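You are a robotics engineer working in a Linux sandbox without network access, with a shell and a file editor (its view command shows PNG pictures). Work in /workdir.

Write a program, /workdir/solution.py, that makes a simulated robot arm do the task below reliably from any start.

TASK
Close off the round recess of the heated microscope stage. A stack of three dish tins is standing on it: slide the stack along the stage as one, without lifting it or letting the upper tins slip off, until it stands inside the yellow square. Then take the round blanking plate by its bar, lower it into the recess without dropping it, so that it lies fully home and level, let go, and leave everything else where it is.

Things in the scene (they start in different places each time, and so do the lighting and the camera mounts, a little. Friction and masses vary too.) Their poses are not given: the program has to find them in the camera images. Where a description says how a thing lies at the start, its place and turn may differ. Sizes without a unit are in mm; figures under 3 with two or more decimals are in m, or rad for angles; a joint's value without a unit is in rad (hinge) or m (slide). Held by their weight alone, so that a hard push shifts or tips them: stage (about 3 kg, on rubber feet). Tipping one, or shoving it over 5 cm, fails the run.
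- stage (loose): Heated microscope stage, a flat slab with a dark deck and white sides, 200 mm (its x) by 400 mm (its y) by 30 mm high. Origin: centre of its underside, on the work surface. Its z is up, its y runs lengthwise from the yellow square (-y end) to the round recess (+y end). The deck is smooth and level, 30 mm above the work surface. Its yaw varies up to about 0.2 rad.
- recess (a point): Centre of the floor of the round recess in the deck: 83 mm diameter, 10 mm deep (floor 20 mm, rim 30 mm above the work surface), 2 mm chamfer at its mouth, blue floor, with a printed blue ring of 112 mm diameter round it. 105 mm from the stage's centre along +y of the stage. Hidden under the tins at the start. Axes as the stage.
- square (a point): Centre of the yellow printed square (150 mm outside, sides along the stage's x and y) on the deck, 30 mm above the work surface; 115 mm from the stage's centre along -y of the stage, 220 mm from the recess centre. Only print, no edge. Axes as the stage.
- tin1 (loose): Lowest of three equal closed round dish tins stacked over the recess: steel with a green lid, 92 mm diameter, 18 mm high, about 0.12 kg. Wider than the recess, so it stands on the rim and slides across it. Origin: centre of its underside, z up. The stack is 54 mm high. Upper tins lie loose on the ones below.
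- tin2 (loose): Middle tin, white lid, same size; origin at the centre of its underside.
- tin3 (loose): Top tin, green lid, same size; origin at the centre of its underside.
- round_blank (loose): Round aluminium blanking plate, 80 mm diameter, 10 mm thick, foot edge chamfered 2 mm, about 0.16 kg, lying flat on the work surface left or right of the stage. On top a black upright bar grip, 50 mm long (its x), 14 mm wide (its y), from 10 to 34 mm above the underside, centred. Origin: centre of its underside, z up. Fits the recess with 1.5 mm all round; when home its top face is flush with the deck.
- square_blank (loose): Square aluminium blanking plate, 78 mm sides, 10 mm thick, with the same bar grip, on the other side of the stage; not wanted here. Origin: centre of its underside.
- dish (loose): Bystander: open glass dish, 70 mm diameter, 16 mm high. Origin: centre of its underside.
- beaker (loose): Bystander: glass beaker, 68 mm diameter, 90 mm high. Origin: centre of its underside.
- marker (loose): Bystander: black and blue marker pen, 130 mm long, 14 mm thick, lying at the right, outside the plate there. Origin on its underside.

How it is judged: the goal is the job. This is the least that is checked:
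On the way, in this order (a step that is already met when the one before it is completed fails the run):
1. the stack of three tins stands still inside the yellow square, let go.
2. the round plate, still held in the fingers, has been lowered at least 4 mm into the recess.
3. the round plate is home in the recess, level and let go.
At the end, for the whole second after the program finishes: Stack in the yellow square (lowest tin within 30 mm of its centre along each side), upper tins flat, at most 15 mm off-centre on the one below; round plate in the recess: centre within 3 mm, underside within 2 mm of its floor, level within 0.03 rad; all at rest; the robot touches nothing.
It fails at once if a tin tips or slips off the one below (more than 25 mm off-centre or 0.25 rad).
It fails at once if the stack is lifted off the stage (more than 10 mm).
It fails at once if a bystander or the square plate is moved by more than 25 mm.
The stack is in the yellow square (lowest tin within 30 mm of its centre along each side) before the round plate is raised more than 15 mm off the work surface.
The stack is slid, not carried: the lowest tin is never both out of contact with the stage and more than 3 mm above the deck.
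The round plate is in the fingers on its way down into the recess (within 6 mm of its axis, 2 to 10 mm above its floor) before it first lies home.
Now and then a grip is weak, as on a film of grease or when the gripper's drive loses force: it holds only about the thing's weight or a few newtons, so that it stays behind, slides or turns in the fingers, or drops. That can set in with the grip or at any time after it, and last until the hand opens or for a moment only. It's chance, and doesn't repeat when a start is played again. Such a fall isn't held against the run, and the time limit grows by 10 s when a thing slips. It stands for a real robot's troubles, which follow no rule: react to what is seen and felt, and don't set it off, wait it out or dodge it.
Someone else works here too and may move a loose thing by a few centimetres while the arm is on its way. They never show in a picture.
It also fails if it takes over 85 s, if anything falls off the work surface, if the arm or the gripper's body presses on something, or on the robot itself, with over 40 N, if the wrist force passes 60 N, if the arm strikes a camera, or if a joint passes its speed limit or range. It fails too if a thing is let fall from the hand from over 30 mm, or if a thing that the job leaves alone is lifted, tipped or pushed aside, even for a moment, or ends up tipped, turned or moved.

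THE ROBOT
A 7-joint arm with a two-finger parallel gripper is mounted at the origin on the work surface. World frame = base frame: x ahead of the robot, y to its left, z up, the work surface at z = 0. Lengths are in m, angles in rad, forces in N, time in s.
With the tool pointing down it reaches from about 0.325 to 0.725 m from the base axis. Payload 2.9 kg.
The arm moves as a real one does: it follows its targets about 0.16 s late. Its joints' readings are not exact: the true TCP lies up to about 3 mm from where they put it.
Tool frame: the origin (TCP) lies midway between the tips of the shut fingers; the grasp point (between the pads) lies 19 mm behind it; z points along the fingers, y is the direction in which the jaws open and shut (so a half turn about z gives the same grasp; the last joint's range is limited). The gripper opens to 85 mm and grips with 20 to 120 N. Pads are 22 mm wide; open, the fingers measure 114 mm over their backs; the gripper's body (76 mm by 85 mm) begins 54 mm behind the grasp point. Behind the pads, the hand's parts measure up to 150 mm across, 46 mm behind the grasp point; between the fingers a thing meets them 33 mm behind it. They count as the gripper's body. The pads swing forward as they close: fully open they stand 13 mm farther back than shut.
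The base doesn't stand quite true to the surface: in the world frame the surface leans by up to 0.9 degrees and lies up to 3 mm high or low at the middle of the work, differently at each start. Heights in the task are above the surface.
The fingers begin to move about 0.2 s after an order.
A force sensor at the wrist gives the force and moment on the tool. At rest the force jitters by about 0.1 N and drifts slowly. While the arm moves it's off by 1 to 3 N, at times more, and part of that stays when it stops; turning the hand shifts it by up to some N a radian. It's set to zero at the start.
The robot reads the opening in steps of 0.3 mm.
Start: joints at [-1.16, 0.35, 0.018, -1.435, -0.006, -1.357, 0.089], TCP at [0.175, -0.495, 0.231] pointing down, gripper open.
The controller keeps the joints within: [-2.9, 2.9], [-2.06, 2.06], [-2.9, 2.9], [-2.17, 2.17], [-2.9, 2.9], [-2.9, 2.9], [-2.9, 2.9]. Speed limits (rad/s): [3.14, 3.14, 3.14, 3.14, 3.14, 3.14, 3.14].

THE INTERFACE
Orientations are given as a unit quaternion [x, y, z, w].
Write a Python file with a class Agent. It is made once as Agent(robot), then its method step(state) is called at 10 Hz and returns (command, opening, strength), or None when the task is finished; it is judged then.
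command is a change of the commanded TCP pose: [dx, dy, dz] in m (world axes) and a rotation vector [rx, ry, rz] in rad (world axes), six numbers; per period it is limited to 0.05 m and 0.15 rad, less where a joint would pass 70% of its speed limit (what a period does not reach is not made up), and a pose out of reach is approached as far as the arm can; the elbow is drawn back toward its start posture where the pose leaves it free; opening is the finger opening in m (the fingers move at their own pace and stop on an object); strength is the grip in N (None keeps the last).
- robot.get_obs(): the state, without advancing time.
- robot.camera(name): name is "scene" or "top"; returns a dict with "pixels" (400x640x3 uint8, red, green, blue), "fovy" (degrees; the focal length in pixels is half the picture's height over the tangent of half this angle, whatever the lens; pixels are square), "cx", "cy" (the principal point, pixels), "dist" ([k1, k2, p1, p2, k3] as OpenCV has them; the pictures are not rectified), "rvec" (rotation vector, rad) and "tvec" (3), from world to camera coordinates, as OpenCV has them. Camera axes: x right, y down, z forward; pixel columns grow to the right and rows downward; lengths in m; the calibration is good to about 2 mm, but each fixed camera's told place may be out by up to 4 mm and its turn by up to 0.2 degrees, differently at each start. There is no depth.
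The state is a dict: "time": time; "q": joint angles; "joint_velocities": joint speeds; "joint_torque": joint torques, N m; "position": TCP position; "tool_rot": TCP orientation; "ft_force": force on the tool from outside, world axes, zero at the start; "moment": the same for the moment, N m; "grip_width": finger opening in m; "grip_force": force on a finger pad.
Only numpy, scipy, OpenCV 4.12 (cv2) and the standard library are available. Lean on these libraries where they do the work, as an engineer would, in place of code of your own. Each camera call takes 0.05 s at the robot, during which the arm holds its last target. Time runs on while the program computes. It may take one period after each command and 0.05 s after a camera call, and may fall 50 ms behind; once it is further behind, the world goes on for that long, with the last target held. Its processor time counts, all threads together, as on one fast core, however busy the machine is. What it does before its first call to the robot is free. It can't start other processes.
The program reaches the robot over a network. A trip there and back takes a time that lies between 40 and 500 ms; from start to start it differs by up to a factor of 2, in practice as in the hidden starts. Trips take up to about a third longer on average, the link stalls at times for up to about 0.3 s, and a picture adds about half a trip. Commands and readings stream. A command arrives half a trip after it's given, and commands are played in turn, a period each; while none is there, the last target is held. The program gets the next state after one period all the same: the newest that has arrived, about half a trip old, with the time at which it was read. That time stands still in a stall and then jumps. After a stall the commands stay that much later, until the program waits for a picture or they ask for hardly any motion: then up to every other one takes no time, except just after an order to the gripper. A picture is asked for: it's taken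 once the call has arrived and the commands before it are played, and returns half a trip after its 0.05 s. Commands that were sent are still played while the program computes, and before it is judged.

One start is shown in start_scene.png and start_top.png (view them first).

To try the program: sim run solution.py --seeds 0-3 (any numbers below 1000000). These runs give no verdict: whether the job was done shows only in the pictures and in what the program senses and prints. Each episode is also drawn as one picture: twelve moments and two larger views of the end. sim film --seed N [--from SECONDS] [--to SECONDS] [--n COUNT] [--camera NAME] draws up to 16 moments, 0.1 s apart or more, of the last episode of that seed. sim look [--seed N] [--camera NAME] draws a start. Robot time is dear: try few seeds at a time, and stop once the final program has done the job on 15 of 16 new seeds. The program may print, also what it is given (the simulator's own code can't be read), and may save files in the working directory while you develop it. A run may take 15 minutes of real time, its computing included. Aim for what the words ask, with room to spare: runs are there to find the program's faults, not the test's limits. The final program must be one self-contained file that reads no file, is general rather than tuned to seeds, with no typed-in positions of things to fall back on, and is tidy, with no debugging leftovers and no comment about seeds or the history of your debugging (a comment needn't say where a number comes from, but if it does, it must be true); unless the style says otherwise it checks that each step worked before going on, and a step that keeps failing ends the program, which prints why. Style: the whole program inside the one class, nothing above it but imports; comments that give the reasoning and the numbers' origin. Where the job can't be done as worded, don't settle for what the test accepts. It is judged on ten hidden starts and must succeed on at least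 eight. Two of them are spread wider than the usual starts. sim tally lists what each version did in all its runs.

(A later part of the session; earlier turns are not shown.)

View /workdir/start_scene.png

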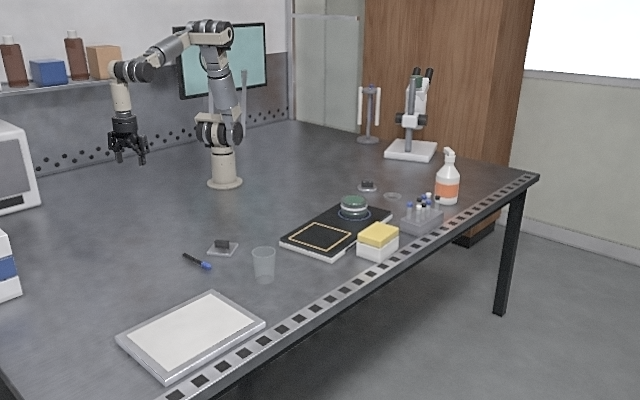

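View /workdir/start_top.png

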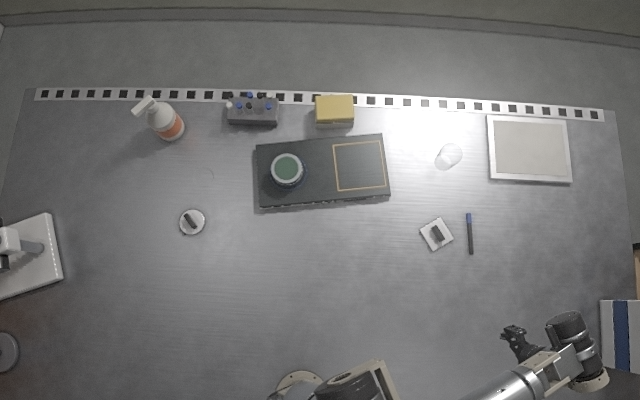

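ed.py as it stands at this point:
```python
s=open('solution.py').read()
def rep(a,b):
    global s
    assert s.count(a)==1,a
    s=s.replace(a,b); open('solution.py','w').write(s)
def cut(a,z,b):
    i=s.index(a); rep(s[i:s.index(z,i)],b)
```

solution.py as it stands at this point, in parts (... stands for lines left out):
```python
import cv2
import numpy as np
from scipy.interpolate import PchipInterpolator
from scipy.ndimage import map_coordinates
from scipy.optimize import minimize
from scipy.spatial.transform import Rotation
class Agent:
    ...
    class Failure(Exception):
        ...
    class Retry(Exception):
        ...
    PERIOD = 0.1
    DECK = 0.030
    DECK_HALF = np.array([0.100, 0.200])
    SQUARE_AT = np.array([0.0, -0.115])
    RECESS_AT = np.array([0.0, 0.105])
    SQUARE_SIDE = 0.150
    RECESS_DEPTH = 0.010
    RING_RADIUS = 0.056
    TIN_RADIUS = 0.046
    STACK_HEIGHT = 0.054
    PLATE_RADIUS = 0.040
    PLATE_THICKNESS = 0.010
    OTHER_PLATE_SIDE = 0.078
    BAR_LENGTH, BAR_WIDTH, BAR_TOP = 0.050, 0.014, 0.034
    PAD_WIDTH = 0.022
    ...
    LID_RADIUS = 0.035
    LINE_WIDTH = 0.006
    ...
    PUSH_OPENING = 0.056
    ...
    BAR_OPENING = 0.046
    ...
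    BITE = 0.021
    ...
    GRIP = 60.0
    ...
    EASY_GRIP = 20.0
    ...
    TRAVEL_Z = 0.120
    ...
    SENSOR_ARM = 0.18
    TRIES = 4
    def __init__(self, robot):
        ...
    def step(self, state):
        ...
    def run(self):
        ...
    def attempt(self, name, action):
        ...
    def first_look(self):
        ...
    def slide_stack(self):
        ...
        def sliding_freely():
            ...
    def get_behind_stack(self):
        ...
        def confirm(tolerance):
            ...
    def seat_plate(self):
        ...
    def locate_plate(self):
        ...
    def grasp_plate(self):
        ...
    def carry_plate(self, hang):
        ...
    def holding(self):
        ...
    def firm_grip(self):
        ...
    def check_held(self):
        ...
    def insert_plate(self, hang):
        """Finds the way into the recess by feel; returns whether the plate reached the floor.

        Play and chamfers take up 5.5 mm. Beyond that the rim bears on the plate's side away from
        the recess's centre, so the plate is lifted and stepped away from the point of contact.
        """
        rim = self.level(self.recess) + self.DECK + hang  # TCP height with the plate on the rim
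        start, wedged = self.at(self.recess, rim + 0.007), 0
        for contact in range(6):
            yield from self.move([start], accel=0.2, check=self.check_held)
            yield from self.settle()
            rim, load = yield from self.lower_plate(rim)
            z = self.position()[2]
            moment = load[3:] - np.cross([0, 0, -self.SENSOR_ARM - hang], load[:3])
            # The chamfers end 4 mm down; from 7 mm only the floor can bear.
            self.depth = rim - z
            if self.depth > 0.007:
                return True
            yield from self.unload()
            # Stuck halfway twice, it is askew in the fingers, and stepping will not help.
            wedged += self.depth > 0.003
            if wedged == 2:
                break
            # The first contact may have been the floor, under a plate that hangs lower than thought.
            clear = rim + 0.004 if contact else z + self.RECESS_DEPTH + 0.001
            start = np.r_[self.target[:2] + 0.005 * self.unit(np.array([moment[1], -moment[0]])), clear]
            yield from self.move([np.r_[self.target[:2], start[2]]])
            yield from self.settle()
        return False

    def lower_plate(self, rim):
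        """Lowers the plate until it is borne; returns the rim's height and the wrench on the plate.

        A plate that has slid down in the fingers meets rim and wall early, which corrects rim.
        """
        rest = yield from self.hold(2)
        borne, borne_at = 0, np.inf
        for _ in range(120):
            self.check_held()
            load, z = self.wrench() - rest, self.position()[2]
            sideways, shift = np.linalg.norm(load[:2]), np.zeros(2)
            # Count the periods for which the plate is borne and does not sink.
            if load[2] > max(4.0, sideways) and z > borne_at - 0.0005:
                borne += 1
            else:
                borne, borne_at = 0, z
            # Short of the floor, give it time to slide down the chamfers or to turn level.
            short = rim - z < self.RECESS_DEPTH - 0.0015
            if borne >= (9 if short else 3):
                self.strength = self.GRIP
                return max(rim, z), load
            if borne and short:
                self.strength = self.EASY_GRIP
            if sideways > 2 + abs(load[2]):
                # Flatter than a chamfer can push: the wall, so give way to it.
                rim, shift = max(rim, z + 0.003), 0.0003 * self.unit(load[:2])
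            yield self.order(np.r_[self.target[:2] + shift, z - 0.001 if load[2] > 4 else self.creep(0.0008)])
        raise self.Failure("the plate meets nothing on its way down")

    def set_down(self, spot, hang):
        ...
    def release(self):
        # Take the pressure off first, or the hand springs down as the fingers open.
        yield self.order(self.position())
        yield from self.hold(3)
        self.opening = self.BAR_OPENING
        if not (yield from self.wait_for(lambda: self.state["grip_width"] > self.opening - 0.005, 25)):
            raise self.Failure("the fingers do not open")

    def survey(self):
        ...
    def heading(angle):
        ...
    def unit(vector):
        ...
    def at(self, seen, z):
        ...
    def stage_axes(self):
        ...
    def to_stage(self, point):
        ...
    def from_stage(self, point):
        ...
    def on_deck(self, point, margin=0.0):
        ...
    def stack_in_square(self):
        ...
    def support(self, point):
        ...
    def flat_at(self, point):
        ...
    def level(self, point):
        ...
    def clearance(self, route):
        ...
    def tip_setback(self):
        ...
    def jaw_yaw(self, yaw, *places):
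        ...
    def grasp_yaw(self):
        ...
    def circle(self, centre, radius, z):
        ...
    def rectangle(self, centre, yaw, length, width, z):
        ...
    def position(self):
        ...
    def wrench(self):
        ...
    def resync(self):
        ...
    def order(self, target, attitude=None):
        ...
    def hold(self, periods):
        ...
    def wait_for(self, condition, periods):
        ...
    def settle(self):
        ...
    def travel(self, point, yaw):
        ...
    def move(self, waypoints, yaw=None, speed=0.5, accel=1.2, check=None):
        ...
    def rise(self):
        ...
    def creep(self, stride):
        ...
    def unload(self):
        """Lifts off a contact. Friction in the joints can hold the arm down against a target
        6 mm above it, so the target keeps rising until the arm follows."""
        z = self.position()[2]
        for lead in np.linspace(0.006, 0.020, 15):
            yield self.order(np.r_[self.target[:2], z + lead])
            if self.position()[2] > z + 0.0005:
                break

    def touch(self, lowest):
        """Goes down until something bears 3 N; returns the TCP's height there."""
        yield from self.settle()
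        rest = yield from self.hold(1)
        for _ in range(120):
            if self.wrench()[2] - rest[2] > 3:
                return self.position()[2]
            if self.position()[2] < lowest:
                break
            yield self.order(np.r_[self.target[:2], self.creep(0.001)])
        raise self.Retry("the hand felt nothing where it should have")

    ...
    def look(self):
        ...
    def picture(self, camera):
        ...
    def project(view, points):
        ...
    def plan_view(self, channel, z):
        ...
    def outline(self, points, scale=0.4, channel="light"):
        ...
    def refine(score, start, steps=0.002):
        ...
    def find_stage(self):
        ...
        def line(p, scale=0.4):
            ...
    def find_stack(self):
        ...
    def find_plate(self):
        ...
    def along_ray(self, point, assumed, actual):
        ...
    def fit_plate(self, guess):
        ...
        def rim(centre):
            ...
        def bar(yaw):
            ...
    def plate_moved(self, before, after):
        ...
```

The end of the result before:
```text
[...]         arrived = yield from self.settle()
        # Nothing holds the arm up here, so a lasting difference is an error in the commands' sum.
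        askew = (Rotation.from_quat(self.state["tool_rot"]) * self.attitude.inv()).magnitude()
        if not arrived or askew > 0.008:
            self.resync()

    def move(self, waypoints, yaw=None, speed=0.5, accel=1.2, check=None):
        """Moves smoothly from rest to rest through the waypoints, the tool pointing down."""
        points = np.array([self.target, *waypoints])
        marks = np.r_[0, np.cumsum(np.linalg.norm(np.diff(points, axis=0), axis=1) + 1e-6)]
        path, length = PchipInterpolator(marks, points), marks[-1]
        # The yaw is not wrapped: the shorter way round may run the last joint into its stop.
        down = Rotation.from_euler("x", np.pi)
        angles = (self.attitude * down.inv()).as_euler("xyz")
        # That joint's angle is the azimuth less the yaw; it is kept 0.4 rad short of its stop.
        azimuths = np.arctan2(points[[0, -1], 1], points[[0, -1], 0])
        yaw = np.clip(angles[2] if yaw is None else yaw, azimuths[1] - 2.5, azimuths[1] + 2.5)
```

```bash
cd /workdir; python3 - <<'E'
from ed import *
rep('''                return self.position()[2]
''','''                z = self.position()[2]
                yield self.order(np.r_[self.target[:2], z + 0.002])
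                # The arm lags, so a real contact still bears a period later; a sensor's blip does not.
                if self.wrench()[2] - rest[2] > 3:
                    return z
''')
rep("if load[2] > max(4.0, sideways) and","if load[2] > np.clip(sideways, 4, 10) and")
rep('''            yield self.order(np.r_[self.target[:2] + shift, z - 0.001 if load[2] > 4 else self.creep(0.0008)])
''','''            # Once borne, keep pressing, but ease off at a quarter of the wrist's limit.
            height = self.creep(0.0008) if load[2] <= 4 else z + np.copysign(0.001, load[2] - 15)
            yield self.order(np.r_[self.target[:2] + shift, height])
''')
rep("        # Take the pressure off first, or the hand springs down as the fingers open.","        # Stop pressing further first, or the hand springs down as the fingers open.")
E
sim run solution.py --seeds 100-107 | sed 's/peaks (.*limit): //' | tee fin1.txt
cat > mont.py <<'E'
import re,sys,cv2,numpy as np
T=[]
for f in re.findall(r'picture: (\S+)',open(sys.argv[1]).read()):
    i=cv2.imread(f)[675:]
    t=cv2.resize(np.hstack([i[130:270,190:420],i[190:290,830:1010].repeat(1,0)[np.linspace(0,99,140).astype(int)][:,np.linspace(0,179,252).astype(int)]]),None,fx=2,fy=2,interpolation=2)
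    cv2.putText(t,f[-7:-4],(5,22),0,.7,(0,0,255),2);T.append(t)
cv2.imwrite('a.png',np.vstack([np.hstack(T[i:i+2]) for i in range(0,len(T),2)]))
E
python3 mont.py fin1.txt
```

View /workdir/a.png

```text
seed 100: ran (46.53 s, 0.55 s of it while the program computed)
  {'wrist_N': 15.76, 'joint_speed': 0.44}
  printed:
    Done: the stack is 6 mm from the square's centre; the plate went 10.2 mm into the recess and lies 1.7 mm from its centre.
seed 101: ran (45.28 s, 0.57 s of it while the program computed)
  {'wrist_N': 17.52, 'joint_speed': 0.45}
  printed:
    Done: the stack is 3 mm from the square's centre; the plate went 10.5 mm into the recess and lies 1.8 mm from its centre.
seed 102: ran (45.53 s, 0.57 s of it while the program computed)
  {'wrist_N': 19.38, 'joint_speed': 0.38}; upsets: ['round_blank was moved 26 mm at 1.3 s']
  printed:
    Done: the stack is 5 mm from the square's centre; the plate went 10.0 mm into the recess and lies 2.3 mm from its centre.
seed 103: ran (46.19 s, 0.57 s of it while the program computed)
  {'wrist_N': 13.48, 'joint_speed': 0.46}; upsets: ['round_blank was moved 18 mm at 1.2 s']
  printed:
    Done: the stack is 6 mm from the square's centre; the plate went 11.0 mm into the recess and lies 1.9 mm from its centre.
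seed 104: ran (40.69 s, 0.45 s of it while the program computed)
  {'wrist_N': 14.44, 'joint_speed': 0.37}
  printed:
    Done: the stack is 2 mm from the square's centre; the plate went 10.0 mm into the recess and lies 1.8 mm from its centre.
seed 105: ran (46.6 s, 0.52 s of it while the program computed)
  {'wrist_N': 16.49, 'joint_speed': 0.37}; upsets: ['round_blank was moved 29 mm at 16.9 s']
  printed:
    Done: the stack is 8 mm from the square's centre; the plate went 10.1 mm into the recess and lies 1.3 mm from its centre.
seed 106: ran (43.69 s, 0.54 s of it while the program computed)
  {'wrist_N': 13.53, 'joint_speed': 0.33}
  printed:
    Done: the stack is 4 mm from the square's centre; the plate went 10.9 mm into the recess and lies 1.3 mm from its centre.
seed 107: ran (41.13 s, 0.47 s of it while the program computed)
  {'wrist_N': 20.67, 'joint_speed': 0.41}
  printed:
    Done: the stack is 9 mm from the square's centre; the plate went 10.1 mm into the recess and lies 1.6 mm from its centre.
seed 100 drawn, picture: /workdir/pics/film_75_100.png
seed 101 drawn, picture: /workdir/pics/film_75_101.png
seed 102 drawn, picture: /workdir/pics/film_75_102.png
seed 103 drawn, picture: /workdir/pics/film_75_103.png
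seed 104 drawn, picture: /workdir/pics/film_75_104.png
seed 105 drawn, picture: /workdir/pics/film_75_105.png
seed 106 drawn, picture: /workdir/pics/film_75_106.png
seed 107 drawn, picture: /workdir/pics/film_75_107.png
8 run
```

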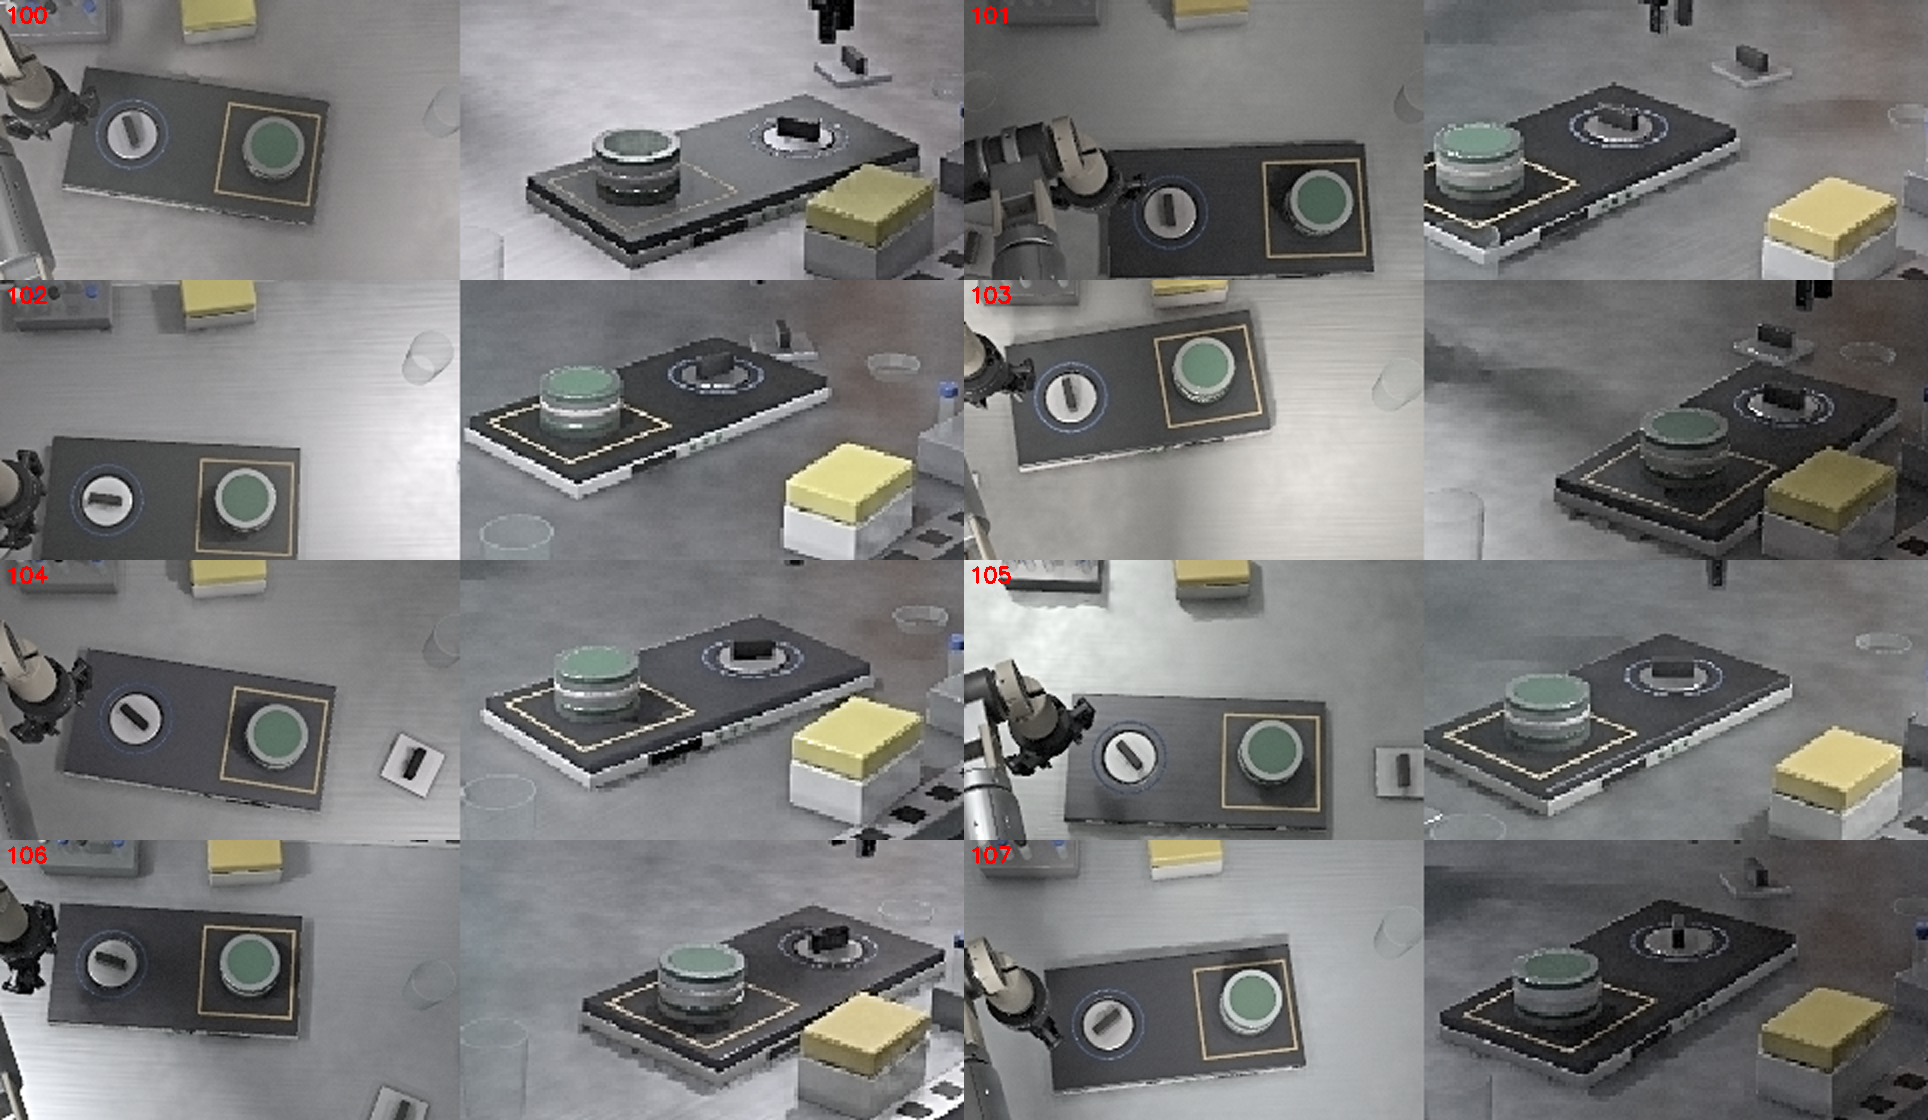

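```bash
cd /workdir; sim run solution.py --seeds 108-115 | sed 's/peaks (.*limit): //' | tee fin2.txt | grep -v drawn; python3 mont.py fin2.txt; sim tally | tail -8; grep -niE 'seed|debug|note|open\(' solution.py
```

View /workdir/a.png

```text
seed 108: ran (55.4 s, 0.66 s of it while the program computed)
  {'wrist_N': 15.51, 'joint_speed': 0.37}; upsets: ['round_blank was moved 27 mm at 2.7 s']
  printed:
    33.3 s, seating the plate: the grip went weak, so the plate was set down
    Done: the stack is 2 mm from the square's centre; the plate went 10.6 mm into the recess and lies 0.5 mm from its centre.
seed 109: ran (44.43 s, 0.54 s of it while the program computed)
  {'wrist_N': 12.04, 'joint_speed': 0.34}
  printed:
    Done: the stack is 9 mm from the square's centre; the plate went 9.4 mm into the recess and lies 1.7 mm from its centre.
seed 110: ran (45.54 s, 0.49 s of it while the program computed)
  {'wrist_N': 17.53, 'joint_speed': 0.47}
  printed:
    Done: the stack is 11 mm from the square's centre; the plate went 9.0 mm into the recess and lies 1.0 mm from its centre.
seed 111: ran (44.4 s, 0.43 s of it while the program computed)
  {'wrist_N': 13.68, 'joint_speed': 0.46}
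  printed:
    Done: the stack is 6 mm from the square's centre; the plate went 10.2 mm into the recess and lies 1.6 mm from its centre.
seed 112: ran (63.31 s, 0.78 s of it while the program computed)
  {'wrist_N': 25.34, 'joint_speed': 0.45}
  printed:
    43.3 s, seating the plate: the plate does not lie centred in the recess
    Done: the stack is 3 mm from the square's centre; the plate went 9.8 mm into the recess and lies 0.2 mm from its centre.
seed 113: ran (43.12 s, 0.55 s of it while the program computed)
  {'wrist_N': 16.93, 'joint_speed': 0.35}
  printed:
    Done: the stack is 3 mm from the square's centre; the plate went 10.4 mm into the recess and lies 1.6 mm from its centre.
seed 114: ran (45.43 s, 0.51 s of it while the program computed)
  {'wrist_N': 18.09, 'joint_speed': 0.36}
  printed:
    Done: the stack is 6 mm from the square's centre; the plate went 13.2 mm into the recess and lies 0.7 mm from its centre.
seed 115: ran (42.13 s, 0.57 s of it while the program computed)
  {'wrist_N': 16.42, 'joint_speed': 0.46}
  printed:
    Done: the stack is 1 mm from the square's centre; the plate went 10.1 mm into the recess and lies 0.2 mm from its centre.
8 run
version 6, dev.py: 1 runs, on seeds 1; peak wrist force 16 N, highest fall 0 mm, largest shift of a thing to be left alone 0 mm
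version 7, dev.py: 3 runs, on seeds 10-12; peak wrist force 23 N, highest fall 0 mm, largest shift of a thing to be left alone 0 mm
version 8, dev.py: 2 runs, on seeds 12-13; peak wrist force 15 N, highest fall 0 mm, largest shift of a thing to be left alone 0 mm
version 9, dev.py: 3 runs, on seeds 14-16; peak wrist force 48 N, highest fall 37 mm, largest shift of a thing to be left alone 0 mm
version 10, dev.py: 4 runs, on seeds 17-20; peak wrist force 18 N, highest fall 10 mm, largest shift of a thing to be left alone 0 mm
version 11, dev2.py: 2 runs, on seeds 17,20; peak wrist force 17 N, highest fall 7 mm, largest shift of a thing to be left alone 0 mm
version 12, dev.py: 1 runs, on seeds 20; peak wrist force 12 N, highest fall 0 mm, largest shift of a thing to be left alone 0 mm
version 13, solution.py as it stands: 16 runs, on seeds 100-115; peak wrist force 25 N, highest fall 0 mm, largest shift of a thing to be left alone 0 mm
```

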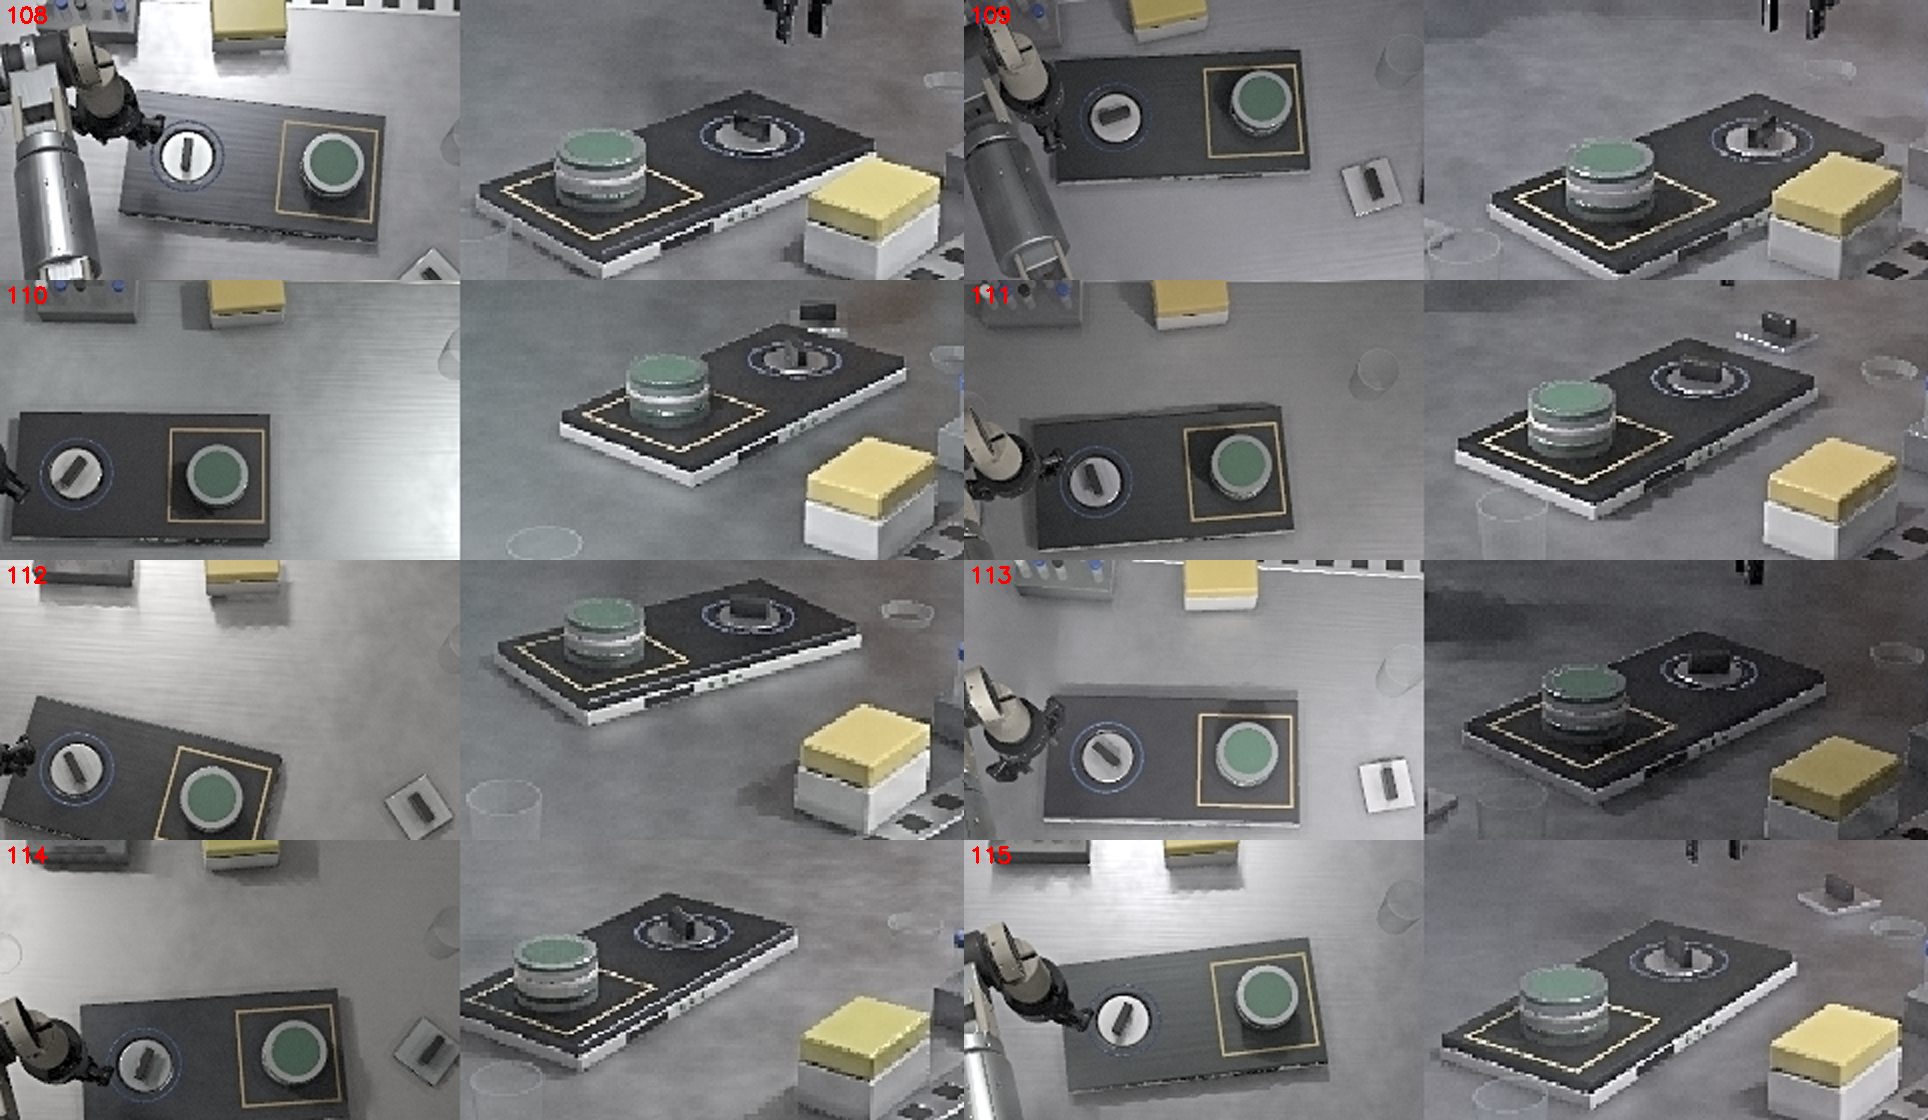

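```bash
cd /workdir; f=$(sim film --seed 112 --from 43.2 --to 63.2 --n 2 --camera top | awk '{print $NF}'); cp $f a.png; f=$(sim film --seed 112 --from 38 --to 43.2 --n 4 --camera scene | awk '{print $NF}'); cp $f b.png
```

View /workdir/a.png

View /workdir/b.png

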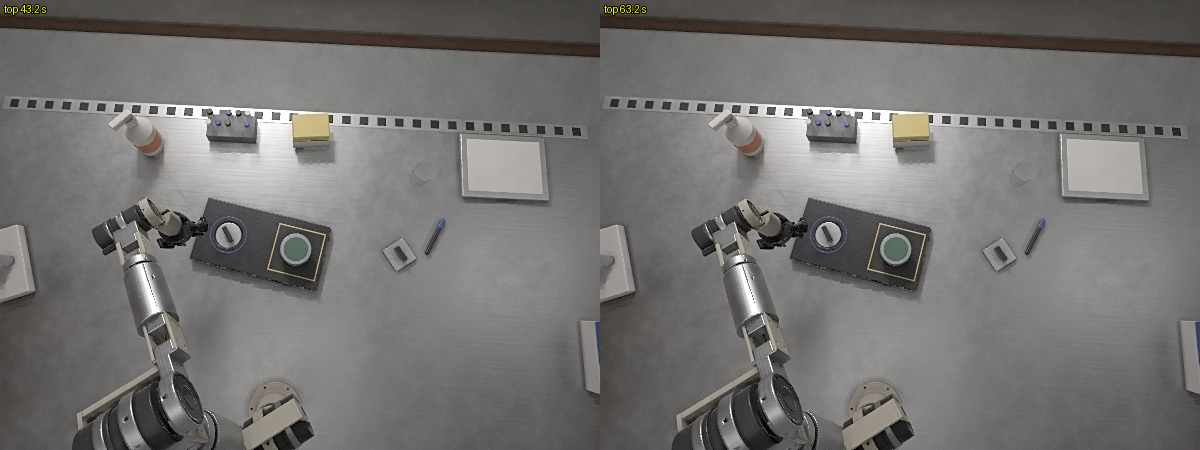

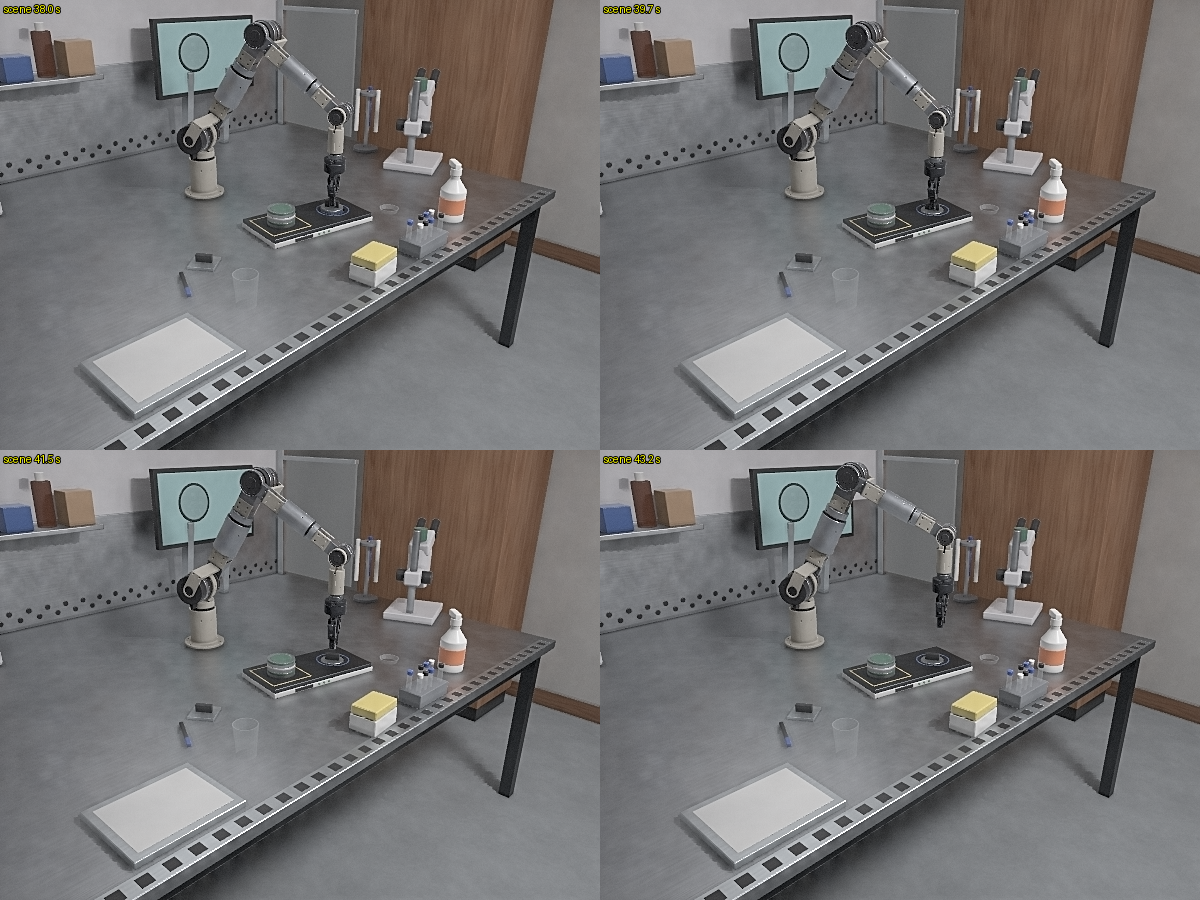

